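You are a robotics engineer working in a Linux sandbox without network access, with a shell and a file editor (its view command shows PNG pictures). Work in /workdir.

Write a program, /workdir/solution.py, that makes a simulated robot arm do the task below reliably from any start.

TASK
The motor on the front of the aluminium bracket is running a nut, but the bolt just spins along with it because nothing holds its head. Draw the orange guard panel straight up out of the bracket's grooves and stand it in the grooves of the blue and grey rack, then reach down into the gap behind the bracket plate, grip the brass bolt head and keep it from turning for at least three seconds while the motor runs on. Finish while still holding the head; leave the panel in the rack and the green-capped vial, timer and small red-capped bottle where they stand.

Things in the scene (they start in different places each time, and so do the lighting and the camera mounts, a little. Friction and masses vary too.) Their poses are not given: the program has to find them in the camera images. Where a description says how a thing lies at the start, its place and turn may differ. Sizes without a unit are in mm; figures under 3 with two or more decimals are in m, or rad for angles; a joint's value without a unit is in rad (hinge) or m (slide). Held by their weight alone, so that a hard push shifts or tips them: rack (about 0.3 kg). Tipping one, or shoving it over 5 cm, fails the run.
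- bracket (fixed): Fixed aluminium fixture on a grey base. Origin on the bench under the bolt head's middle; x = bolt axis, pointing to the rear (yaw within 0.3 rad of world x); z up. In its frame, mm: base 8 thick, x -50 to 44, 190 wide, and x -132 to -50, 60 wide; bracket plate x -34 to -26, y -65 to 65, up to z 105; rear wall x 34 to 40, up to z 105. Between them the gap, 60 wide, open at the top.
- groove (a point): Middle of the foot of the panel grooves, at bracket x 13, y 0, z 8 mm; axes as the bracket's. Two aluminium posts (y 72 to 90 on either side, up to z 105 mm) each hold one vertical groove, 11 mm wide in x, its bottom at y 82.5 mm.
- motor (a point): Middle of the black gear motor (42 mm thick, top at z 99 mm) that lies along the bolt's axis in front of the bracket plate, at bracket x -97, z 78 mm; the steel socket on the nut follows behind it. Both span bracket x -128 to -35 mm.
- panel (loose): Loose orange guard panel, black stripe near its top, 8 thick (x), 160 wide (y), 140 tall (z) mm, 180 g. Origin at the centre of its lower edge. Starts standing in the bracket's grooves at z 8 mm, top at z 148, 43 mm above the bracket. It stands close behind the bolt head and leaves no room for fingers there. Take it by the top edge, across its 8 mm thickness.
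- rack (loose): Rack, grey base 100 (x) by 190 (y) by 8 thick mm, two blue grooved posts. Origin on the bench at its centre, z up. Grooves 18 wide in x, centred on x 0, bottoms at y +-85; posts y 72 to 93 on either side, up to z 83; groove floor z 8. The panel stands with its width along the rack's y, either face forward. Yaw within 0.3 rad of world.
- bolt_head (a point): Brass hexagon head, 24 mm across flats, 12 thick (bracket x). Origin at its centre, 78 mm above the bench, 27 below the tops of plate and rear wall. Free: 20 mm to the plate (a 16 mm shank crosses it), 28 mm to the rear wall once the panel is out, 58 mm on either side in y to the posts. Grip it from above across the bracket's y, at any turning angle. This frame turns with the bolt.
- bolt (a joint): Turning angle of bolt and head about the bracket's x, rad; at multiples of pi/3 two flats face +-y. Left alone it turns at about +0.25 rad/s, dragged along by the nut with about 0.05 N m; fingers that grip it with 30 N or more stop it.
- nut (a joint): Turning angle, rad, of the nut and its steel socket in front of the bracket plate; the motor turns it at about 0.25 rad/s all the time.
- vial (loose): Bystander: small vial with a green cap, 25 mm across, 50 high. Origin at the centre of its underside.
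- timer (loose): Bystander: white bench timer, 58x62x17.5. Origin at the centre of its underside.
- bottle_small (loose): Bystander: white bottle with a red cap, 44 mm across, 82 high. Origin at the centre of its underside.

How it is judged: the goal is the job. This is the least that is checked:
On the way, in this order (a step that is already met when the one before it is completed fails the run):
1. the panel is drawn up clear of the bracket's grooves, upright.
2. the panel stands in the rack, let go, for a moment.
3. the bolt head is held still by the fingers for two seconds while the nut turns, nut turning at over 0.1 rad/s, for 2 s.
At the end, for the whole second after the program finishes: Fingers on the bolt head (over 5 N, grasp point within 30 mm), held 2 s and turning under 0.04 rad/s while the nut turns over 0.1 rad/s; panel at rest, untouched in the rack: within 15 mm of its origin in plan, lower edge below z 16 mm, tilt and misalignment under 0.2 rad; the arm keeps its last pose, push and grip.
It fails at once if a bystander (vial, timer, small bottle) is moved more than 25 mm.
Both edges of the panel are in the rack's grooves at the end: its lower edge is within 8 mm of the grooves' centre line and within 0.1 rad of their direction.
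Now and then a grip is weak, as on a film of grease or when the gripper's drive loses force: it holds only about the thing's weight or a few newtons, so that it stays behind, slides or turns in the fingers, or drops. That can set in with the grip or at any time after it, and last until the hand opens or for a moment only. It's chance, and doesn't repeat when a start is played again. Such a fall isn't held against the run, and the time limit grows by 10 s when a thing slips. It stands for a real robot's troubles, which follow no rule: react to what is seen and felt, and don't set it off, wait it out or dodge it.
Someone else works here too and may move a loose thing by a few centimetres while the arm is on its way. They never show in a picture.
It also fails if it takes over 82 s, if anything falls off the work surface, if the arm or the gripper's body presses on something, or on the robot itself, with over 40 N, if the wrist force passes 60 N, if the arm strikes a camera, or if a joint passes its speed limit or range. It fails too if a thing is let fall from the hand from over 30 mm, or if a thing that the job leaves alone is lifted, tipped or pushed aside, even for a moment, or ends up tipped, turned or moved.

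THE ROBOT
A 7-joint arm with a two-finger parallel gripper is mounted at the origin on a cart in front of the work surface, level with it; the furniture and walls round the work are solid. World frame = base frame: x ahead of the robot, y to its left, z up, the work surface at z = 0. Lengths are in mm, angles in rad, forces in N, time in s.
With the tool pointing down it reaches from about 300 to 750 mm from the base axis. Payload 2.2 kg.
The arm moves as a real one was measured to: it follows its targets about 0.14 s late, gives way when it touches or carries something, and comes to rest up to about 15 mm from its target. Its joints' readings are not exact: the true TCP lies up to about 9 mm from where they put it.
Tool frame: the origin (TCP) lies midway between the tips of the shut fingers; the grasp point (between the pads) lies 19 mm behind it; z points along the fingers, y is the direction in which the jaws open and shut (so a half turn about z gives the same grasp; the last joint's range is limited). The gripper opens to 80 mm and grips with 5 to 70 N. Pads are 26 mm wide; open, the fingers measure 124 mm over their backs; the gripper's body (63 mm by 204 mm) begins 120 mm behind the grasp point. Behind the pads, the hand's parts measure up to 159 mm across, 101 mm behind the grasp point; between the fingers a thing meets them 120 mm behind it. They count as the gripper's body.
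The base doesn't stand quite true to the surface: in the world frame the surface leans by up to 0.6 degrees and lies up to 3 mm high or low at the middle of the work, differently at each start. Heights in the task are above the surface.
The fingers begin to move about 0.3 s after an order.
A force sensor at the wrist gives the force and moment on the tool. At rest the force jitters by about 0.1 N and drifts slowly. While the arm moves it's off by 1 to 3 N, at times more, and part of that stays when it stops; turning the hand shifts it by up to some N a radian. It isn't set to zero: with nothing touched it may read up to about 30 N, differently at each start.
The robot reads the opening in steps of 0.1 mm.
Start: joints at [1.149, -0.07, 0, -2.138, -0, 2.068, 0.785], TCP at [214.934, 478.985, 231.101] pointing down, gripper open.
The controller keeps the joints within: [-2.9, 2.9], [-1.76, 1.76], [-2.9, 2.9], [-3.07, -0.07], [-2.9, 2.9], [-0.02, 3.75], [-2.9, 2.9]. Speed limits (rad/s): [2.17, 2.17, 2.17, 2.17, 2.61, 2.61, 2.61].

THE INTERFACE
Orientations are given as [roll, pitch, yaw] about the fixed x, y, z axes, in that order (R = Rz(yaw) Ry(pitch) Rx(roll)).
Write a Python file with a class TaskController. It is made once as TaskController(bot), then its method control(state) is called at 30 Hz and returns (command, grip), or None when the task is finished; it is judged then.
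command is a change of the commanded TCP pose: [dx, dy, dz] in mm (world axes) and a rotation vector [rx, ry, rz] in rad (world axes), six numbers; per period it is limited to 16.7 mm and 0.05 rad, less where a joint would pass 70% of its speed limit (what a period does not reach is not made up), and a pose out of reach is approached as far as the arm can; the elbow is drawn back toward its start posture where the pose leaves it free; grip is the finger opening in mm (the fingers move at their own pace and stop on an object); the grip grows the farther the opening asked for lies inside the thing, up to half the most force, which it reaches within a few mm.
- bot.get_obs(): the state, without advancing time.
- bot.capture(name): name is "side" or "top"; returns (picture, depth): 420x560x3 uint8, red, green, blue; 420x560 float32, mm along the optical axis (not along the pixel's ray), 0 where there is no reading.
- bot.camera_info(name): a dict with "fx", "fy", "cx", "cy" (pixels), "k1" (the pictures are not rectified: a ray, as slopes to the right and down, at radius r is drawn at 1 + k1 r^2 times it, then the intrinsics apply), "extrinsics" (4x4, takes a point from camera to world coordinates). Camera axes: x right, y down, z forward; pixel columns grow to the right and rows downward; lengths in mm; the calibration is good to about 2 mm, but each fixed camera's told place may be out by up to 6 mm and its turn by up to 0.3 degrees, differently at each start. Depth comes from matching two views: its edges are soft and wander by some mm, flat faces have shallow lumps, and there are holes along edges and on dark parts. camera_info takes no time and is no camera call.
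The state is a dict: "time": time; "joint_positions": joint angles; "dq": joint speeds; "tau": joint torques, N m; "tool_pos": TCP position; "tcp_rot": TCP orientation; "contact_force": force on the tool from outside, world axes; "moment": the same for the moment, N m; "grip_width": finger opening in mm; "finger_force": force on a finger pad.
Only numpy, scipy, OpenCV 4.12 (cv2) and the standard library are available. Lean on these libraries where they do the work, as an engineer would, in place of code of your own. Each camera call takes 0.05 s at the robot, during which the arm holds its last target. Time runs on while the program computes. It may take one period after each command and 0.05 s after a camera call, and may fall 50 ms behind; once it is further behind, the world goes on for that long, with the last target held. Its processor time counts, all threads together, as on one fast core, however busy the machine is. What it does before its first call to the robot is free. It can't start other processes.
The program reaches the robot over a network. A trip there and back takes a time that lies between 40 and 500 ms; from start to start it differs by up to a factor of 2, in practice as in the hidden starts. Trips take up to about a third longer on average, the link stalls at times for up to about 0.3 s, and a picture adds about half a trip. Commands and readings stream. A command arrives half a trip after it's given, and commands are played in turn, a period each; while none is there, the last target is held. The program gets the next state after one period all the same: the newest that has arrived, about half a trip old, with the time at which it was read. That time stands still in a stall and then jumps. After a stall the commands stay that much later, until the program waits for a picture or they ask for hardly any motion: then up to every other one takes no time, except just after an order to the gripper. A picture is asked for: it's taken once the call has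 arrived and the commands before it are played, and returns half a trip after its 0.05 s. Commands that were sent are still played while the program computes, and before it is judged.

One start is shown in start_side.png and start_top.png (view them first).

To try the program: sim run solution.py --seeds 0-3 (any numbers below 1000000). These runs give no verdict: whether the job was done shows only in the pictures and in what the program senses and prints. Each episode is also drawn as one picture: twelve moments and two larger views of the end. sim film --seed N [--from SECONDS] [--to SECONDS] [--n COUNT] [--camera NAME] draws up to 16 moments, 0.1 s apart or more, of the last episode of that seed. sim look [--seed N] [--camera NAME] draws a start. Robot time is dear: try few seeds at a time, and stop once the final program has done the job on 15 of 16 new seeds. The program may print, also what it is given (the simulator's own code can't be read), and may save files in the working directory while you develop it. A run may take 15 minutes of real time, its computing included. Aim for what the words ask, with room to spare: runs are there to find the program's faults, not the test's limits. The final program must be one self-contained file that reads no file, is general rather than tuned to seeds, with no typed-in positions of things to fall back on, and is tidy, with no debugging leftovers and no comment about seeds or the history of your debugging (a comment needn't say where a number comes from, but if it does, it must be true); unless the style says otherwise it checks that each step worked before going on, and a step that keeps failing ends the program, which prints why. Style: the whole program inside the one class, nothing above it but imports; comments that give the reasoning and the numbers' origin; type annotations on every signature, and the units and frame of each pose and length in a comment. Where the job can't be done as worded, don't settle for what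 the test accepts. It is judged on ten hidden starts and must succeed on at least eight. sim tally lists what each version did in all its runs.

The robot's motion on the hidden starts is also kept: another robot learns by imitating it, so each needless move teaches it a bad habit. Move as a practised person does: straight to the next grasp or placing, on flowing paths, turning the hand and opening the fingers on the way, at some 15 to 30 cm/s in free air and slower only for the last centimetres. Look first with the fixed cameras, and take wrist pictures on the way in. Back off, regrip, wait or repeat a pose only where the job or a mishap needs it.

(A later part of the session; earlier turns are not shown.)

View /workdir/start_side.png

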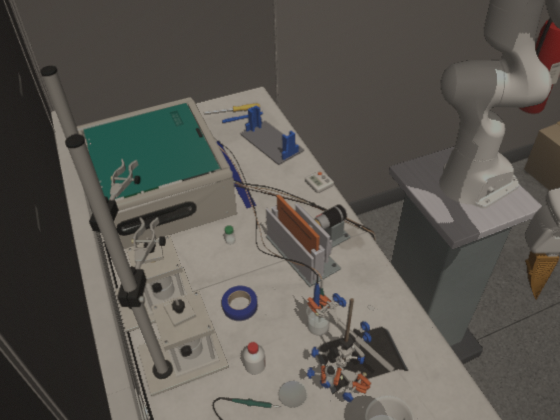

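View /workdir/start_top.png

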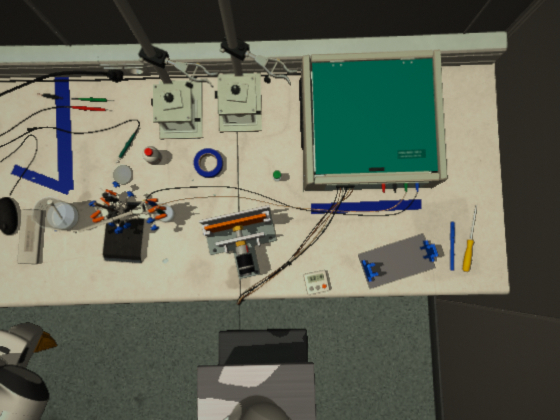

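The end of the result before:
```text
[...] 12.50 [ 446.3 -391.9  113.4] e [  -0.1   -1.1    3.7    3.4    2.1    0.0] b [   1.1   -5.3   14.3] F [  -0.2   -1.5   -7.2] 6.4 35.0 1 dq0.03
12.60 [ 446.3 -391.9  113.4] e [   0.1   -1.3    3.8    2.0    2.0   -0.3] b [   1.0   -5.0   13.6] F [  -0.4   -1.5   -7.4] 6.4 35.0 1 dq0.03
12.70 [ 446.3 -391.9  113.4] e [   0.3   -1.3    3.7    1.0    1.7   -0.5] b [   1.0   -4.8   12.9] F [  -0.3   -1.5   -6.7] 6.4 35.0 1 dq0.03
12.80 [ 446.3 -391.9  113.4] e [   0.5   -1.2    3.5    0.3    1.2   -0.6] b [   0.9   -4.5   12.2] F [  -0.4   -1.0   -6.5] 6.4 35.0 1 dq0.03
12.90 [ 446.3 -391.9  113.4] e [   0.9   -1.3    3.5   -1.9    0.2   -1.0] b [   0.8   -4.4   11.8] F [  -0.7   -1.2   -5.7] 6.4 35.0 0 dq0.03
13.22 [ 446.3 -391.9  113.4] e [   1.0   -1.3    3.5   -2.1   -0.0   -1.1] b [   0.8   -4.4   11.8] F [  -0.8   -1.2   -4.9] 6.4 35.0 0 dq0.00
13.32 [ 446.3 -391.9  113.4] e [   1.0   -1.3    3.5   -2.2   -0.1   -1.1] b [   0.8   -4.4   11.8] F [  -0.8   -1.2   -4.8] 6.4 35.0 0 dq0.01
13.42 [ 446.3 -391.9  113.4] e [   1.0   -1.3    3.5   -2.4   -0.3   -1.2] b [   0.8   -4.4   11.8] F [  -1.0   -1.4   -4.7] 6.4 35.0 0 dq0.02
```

```bash
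cd /workdir; cat > dev/ident.py <<'E'
import pickle,glob,numpy as np
from scipy.spatial.transform import Rotation as Rot
np.set_printoptions(suppress=True,linewidth=220,precision=1,floatmode='fixed',formatter={'float':lambda x:'%6.1f'%x})
DH=[(0,333,0),(0,0,-1),(0,316,1),(82.5,0,1),(-82.5,384,-1),(0,0,1),(88,0,1)]
def fk(q,L=0):
    T=np.eye(4); ax=[];o=[]
    for (a,d,al),t in zip(DH,q):
        al*=np.pi/2; ca,sa,c,s=np.cos(al),np.sin(al),np.cos(t),np.sin(t)
        T=T@np.array([[c,-s,0,a],[s*ca,c*ca,-sa,-d*sa],[s*sa,c*sa,ca,d*ca],[0,0,0,1]]); ax.append(T[:3,2]);o.append(T[:3,3])
    p=T[:3,3]+L*T[:3,2]; ax=np.array(ax)
    return p,T[:3,:3]@Rot.from_euler('z',-np.pi/4).as_matrix(),np.r_[np.cross(ax,p-np.array(o)).T,ax.T]
if __name__=='__main__':
  for f in sorted(glob.glob('data/proto_*.pkl'))[:1]:
    log=pickle.load(open(f,'rb'))['log']; q0=log[0]['joint_positions']
    p,R,J=fk(q0); L=p[2]-log[0]['tool_pos'][2]; print(L,fk(q0,L)[0],Rot.from_matrix(R).as_euler('xyz')*1e3)
    best=[]
    for k in(0,.002,.004,.006,.01,.015,.02,.03,.05):
        q=q0.copy(); Q=[]
        for l in log:
            Rt=Rot.from_euler('xyz',[np.pi,0,l['yaw']])
            for it in range(3):
                p,R,J=fk(q,L); e=np.r_[l['cmd']-p,(Rt*Rot.from_matrix(R).inv()).as_rotvec()]; Jp=np.linalg.pinv(J)
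                q=q+Jp@e+(it==0)*k*(np.eye(7)-Jp@J)@(q0-q)
            Q.append(q)
        Q=np.array(Q); M=np.array([l['joint_positions'] for l in log]); e=M[9:]-Q[:-9]; print(k,e.std(0)*1e3); best.append((e.std(0).sum(),k,e))
    e=min(best,key=lambda b:b[0])[2]
    for i in range(0,len(e),8): print('%.2f %-8s'%(log[i+9]['time'],log[i+9]['ph']),e[i]*1e3,'dq',log[i+9]['dq']*100)
E
python3 dev/ident.py
```

```text
312.2999880027854 [ 215.4  479.0  230.9] [-3141.5    0.3 1148.6]
0 [ 332.7   34.5  326.4   22.0   68.7   12.4   51.9]
0.002 [ 308.1   29.2  303.4   21.9   59.6   11.9   45.1]
0.004 [ 303.7   27.6  299.2   21.9   56.3   11.8   42.6]
0.006 [ 306.9   27.3  302.3   21.9   55.2   11.8   41.8]
0.01 [ 318.7   28.0  313.5   22.0   55.9   11.9   42.4]
0.015 [ 333.3   29.8  327.2   22.0   58.7   12.1   44.5]
0.02 [ 348.6   32.5  341.5   22.1   62.5   12.4   47.3]
0.03 [ 543.3  213.9  479.7   29.5  246.1   70.0  179.4]
0.05 [ 566.7  248.5  487.8   33.5  282.9   84.1  205.3]
0.84 over     [   0.0    0.2   -0.1    0.3    0.1   -0.4   -0.4] dq [   0.3   -0.3   -0.4    0.1    0.0   -0.0   -0.2]
1.11 over     [   4.5    7.8   -2.5    8.7    0.6   -3.5    8.9] dq [  -0.1    0.1   -7.8   -3.4    0.2   -0.1  -15.5]
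1.38 over     [  10.6   36.7   -7.9   32.5    4.3  -12.7    8.1] dq [ -12.9   -7.0  -16.4  -16.2    0.3    5.7  -51.9]
1.64 over     [   1.9   50.6   -5.8   44.5   12.0  -15.6   -0.2] dq [ -23.5  -20.7  -27.5  -29.2   -6.8    9.0  -84.1]
1.91 over     [ -13.5   47.9    4.4   42.1   16.2  -15.3   -6.2] dq [ -31.4  -15.0  -36.4  -24.3  -11.1   11.6 -107.4]
2.17 over     [ -37.3   41.5   26.0   32.8   25.6  -11.0  -12.3] dq [ -34.8    0.0  -37.4   -7.8   -6.9   11.7 -116.1]
2.44 over     [ -69.8    6.5   59.5    5.9   32.0   -8.5  -13.4] dq [ -33.0    5.6  -27.9    0.1    0.1   12.2 -104.5]
2.71 over     [-109.0  -23.1  102.0  -28.5   10.2    2.9    0.4] dq [ -28.4   21.9  -10.7   15.3   -0.1    6.1  -72.8]
2.98 over     [-145.1  -22.9  144.4  -29.1  -10.0    3.3   15.6] dq [ -18.6   19.1    0.1   15.8    7.2    0.8  -39.2]
3.24 over     [-172.5  -15.2  173.1  -22.5  -14.8    2.2   18.9] dq [ -14.9    5.7   12.3    4.6    1.6   -0.3   -7.3]
3.51 over     [-204.0  -12.4  207.9  -20.2  -14.1    2.2   18.7] dq [ -12.5   -0.1   13.9   -0.2    0.3    0.2    0.1]
3.77 overfix  [-234.6  -12.5  238.9  -20.2  -13.0    2.2   17.9] dq [ -12.3   -0.0   12.0   -0.2    0.4   -0.3   -0.6]
4.04 overfix  [-262.9  -16.7  267.0  -23.5  -14.4    4.7   18.7] dq [ -10.8    5.2   11.0    7.3    2.9   -0.1   -2.0]
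4.31 overfix  [-287.3  -16.0  292.2  -23.6  -19.1    8.7   22.3] dq [  -9.8    2.8   10.2    2.2    0.5   -0.1   -0.1]
4.58 overfix  [-309.4  -13.5  314.2  -22.2  -18.7    8.7   21.9] dq [  -9.2   -0.2    9.1    0.1    0.2   -0.1   -0.2]
4.84 overfix  [-329.4  -12.0  333.9  -21.0  -17.5    8.9   20.7] dq [  -8.0   -0.1    8.3    0.2   -0.1   -0.2   -0.2]
5.11 overfix  [-347.2   -9.5  351.5  -19.3  -15.8    9.2   19.0] dq [  -7.6    0.1    7.4   -0.3    0.2   -0.1   -0.0]
5.84 down     [-372.9   -9.6  377.0  -19.3  -15.4    9.2   19.0] dq [  -0.0    0.0   -0.2    0.2   -0.1   -0.3    0.1]
6.11 down     [-377.7  -10.3  382.1  -18.1  -15.8    6.6   19.7] dq [  -5.3    2.0    5.5    0.3    1.0   -0.0   -0.6]
6.38 down     [-389.3  -11.4  395.1   -1.6  -28.2   -9.2   29.0] dq [  -6.0   16.2    5.4   -5.1    2.9   21.4   -2.0]
6.64 down     [-397.4   -9.3  404.4    4.3  -55.2  -10.0   48.8] dq [  -5.3   16.4    5.3   -6.4    1.6   20.4   -1.1]
6.91 down     [-403.6   -5.9  410.5    7.4  -69.9  -10.8   59.5] dq [  -4.7    1.5    4.7    0.1    0.1    1.4    0.1]
7.17 down     [-410.0   -5.6  416.6    7.5  -69.4  -10.1   59.2] dq [  -4.3   -0.1    4.3    0.1   -0.1    0.1    0.2]
7.44 downfix  [-415.3   -5.3  421.9    7.5  -68.7  -10.0   58.7] dq [  -3.9   -0.1    3.7   -0.2    0.1    0.1   -0.1]
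7.71 downfix  [-421.4    7.4  427.1   20.0  -59.4  -13.6   50.9] dq [  -3.1    0.0    3.4   -2.6    0.1    1.7   -0.1]
7.97 downfix  [-425.5    8.7  431.3   18.9  -58.1  -12.3   50.0] dq [  -3.2   -0.0    3.4    0.2    0.0    0.1   -0.0]
8.24 downfix  [-429.1    8.8  434.8   18.9  -57.7  -12.2   49.6] dq [  -2.8    0.1    2.7    0.2    0.1   -0.2   -0.2]
8.51 downfix  [-432.9   19.9  438.4   25.6  -49.5  -10.6   44.6] dq [  -2.8   -0.1    2.4   -0.6    0.3   -0.0    0.0]
8.78 downfix  [-435.8   20.9  441.2   25.8  -48.6  -10.5   44.0] dq [  -2.4    0.1    2.2    0.2    0.3   -0.1   -0.1]
9.51 close    [-439.3   21.0  444.7   25.8  -48.3  -10.5   43.8] dq [  -0.7    0.0    0.4    0.2   -0.2   -0.0    0.2]
9.78 close    [-440.0   21.1  445.4   25.8  -48.0  -10.5   43.5] dq [  -1.7   -0.1    2.0   -0.2   -0.1    0.1   -0.1]
10.04 close    [-441.5   21.2  446.9   25.7  -47.7   -5.9   43.3] dq [  -1.8    0.4    1.8    0.3    0.2   15.3    0.2]
10.31 close    [-442.6   21.3  448.2   25.5  -47.4    6.5   43.1] dq [  -1.6    0.3    1.6   -0.1    0.0    0.2    0.1]
10.57 close    [-443.5   21.4  449.0   25.5  -47.1    6.5   42.9] dq [  -1.4   -0.1    1.4   -0.1   -0.0   -0.1   -0.0]
11.31 lift     [-446.8   21.5  452.1   25.5  -46.9    6.5   42.8] dq [   0.2    0.1   -0.0   -0.1   -0.0   -0.1   -0.4]
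11.57 lift     [-444.7   21.7  450.1   25.5  -46.5    6.7   42.5] dq [  -0.8    0.1    0.8    0.2   -0.2    0.1   -0.1]
11.84 lift     [-445.4   31.6  450.7   20.6  -38.5   20.6   36.7] dq [  -1.1   -2.8    1.2   -0.1    0.1   -2.0   -0.1]
12.11 lift     [-447.4   40.6  452.2   11.1  -14.0   36.5   19.1] dq [  -0.8  -16.9    1.1    9.5    0.1  -26.7    0.2]
12.38 lift     [-450.2   38.7  451.6    7.9   15.9   31.9   -3.0] dq [  -0.6  -19.5    0.8   14.5    0.1  -34.1   -0.1]
12.64 lift     [-454.0   36.5  449.2    1.9   38.0   32.0  -19.8] dq [  -0.8  -13.2    0.6   15.1    0.1  -28.3    0.1]
12.91 lift     [-458.2   34.3  448.3   -4.3   49.3   22.9  -28.8] dq [  -0.8   -7.2    0.7    7.7    0.1  -18.3   -0.2]
13.18 lift     [-462.1   33.6  450.3   -8.0   52.9   23.4  -31.7] dq [  -0.8   -0.0    0.6    1.9   -0.2   -1.8   -0.2]
13.44 lift     [-465.8   34.2  453.8   -8.2   53.3   23.4  -32.0] dq [  -0.7   -0.2    0.4    0.1   -0.1   -0.4    0.1]
14.18 carry    [-469.9   34.3  457.7   -8.2   53.7   23.4  -32.3] dq [  -0.1   -0.1    0.2   -0.0   -0.0   -0.1    0.1]
14.44 carry    [-473.8   37.2  461.2   -5.5   55.6   22.1  -31.8] dq [  -5.4    0.3    0.3   -0.0    0.1   -1.1   -2.5]
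14.71 carry    [-485.2   63.5  471.0   21.9   77.5   12.1  -45.1] dq [ -18.4   -9.4  -15.2   -9.9    0.3   -0.3  -23.0]
14.97 carry    [-495.6   91.0  466.0   35.1  125.7    7.7  -84.9] dq [ -34.1  -19.5  -31.5  -20.9   -6.7   -0.2  -43.2]
15.24 carry    [-514.8  108.3  471.7   29.9  161.7    7.7 -118.8] dq [ -42.7   -6.5  -37.1   -6.4   -8.3   -0.0  -53.3]
15.51 carry    [-556.0   98.8  509.3    2.2  175.1   15.6 -127.2] dq [ -39.4    0.0  -29.0   -0.0   -0.2    6.4  -49.4]
15.78 carry    [-618.2   57.4  578.6  -37.6  145.5   19.8 -102.7] dq [ -28.4   16.6  -10.5   16.8   -0.2    0.7  -29.4]
16.04 carry    [-669.4   48.1  642.3  -36.8  103.4   16.2  -70.7] dq [ -11.3   14.0    0.1   11.8    0.2    0.0   -8.4]
16.31 carry    [-698.1   56.5  674.4  -29.4   95.6   15.8  -64.9] dq [ -10.0    1.5   11.6    0.8   -0.4   -0.0   -0.2]
16.57 carryfix [-729.1   57.5  707.5  -29.1   97.0   15.9  -65.5] dq [ -10.7   -0.0   10.7   -0.1    0.7   -0.0    0.1]
16.84 carryfix [-761.0   56.7  738.9  -29.2   98.5   16.0  -65.8] dq [ -10.0    6.7    8.9    0.2    4.8    8.1   -3.6]
17.11 carryfix [-798.7   26.4  789.7  -30.5   51.5    7.1  -29.9] dq [  -8.9    9.3    8.6    1.4    0.9    3.4   -0.8]
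17.38 carryfix [-820.9   33.9  811.7  -26.4   53.2    8.7  -31.0] dq [  -8.0    0.2    7.7    1.4    0.7   -0.1   -0.7]
17.64 carryfix [-841.1   33.6  831.5  -25.1   54.2    9.0  -31.7] dq [  -6.9   -0.2    7.4    0.7    0.4    0.0   -0.0]
17.91 carryfix [-859.4   31.1  850.0  -27.3   52.7   12.1  -30.6] dq [  -6.6   -0.2    6.4    0.6    0.4    0.1   -0.1]
18.64 step     [-888.1   31.0  878.2  -27.3   54.0   12.1  -31.8] dq [   0.1    0.1    0.0    0.4   -0.0   -0.1   -0.3]
18.91 step     [-891.4   28.4  882.5  -28.0   51.7   12.2  -30.1] dq [  -3.6    1.4    4.7    1.9    1.0    0.1   -0.0]
19.18 step     [-903.9   20.5  897.2  -30.0   41.6   12.5  -23.9] dq [  -4.6    0.9    4.7    0.6    0.2   -0.1    0.0]
19.44 step     [-915.2   21.3  907.9  -29.5   41.8   12.5  -23.7] dq [  -4.4    0.1    4.4    0.2    0.2    0.2    0.0]
19.71 step     [-926.0   10.6  920.9  -32.9   29.1   13.2  -16.1] dq [  -3.4    2.5    4.5    2.7    0.5    0.0    0.1]
19.98 step     [-933.2   13.8  929.1  -29.7   28.9   13.2  -15.6] dq [  -3.8    0.5    3.4    0.1    0.2    0.0   -0.0]
20.24 step     [-940.4   13.8  935.7  -29.6   28.8   13.2  -15.4] dq [  -3.6    0.3    3.0    0.0   -0.2   -0.2   -0.1]
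20.51 step     [-946.4   28.2  938.8  -21.0   42.9   12.5  -23.5] dq [  -3.2   -0.2    2.8   -0.2    0.0    0.0   -0.4]
20.77 step     [-952.7   28.0  945.2  -21.0   42.7   12.4  -23.4] dq [  -2.4   -0.2    2.8    0.0   -0.1    0.0    0.2]
21.04 step     [-957.6   35.0  948.9  -16.8   49.5   12.1  -28.2] dq [  -3.4    0.1    1.6    0.2    0.1    0.3   -1.3]
21.31 step     [-963.5   42.1  952.5  -12.6   56.4   11.9  -33.8] dq [  -2.0    0.2    2.3   -0.1   -0.0    0.2    0.0]
21.57 step     [-968.6   42.0  958.2  -12.6   56.5   11.9  -33.7] dq [  -1.9   -0.1    2.2    0.2    0.4    0.0    0.4]
21.84 step     [-972.8   51.0  959.6   -6.9   66.0   11.6  -44.9] dq [  -1.1   -0.2    2.2   -0.0    0.1    0.1    0.2]
22.11 step     [-977.1   51.0  964.5   -6.9   66.2   11.6  -44.9] dq [  -1.9   -0.2    1.4   -0.1    0.2   -0.0    0.0]
22.38 step     [-981.4   51.3  968.8   -6.7   66.8   11.6  -45.3] dq [  -0.9   -0.0    2.2   -0.0    0.4   -0.1   -0.0]
22.64 step     [-984.0   59.8  969.3   -1.3   75.7   11.3  -55.9] dq [  -0.9    0.1    1.4   -0.1    0.1    0.0    0.3]
22.91 step     [-988.1   59.9  972.8   -1.3   75.9   11.3  -56.0] dq [  -1.2    0.1    1.0   -0.3    0.1    0.1   -0.3]
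23.18 step     [-992.2   53.1  979.2   -5.7   69.4   11.5  -47.4] dq [  -2.2    0.1    0.1   -0.1   -0.0    0.1    0.1]
23.44 step     [-996.0   51.2  982.4   -6.9   67.7   11.6  -45.1] dq [  -0.9   -0.1    0.8   -0.0    0.1    0.1   -0.0]
23.71 step     [-998.3   51.2  985.2   -6.9   67.7   11.6  -45.1] dq [  -1.3   -0.0    0.9    0.1   -0.1    0.1   -0.2]
23.98 step     [-1001.9   42.2  991.0  -12.6   59.0   11.9  -35.4] dq [  -1.6    0.2    0.2    0.1   -0.3    0.0   -1.1]
```

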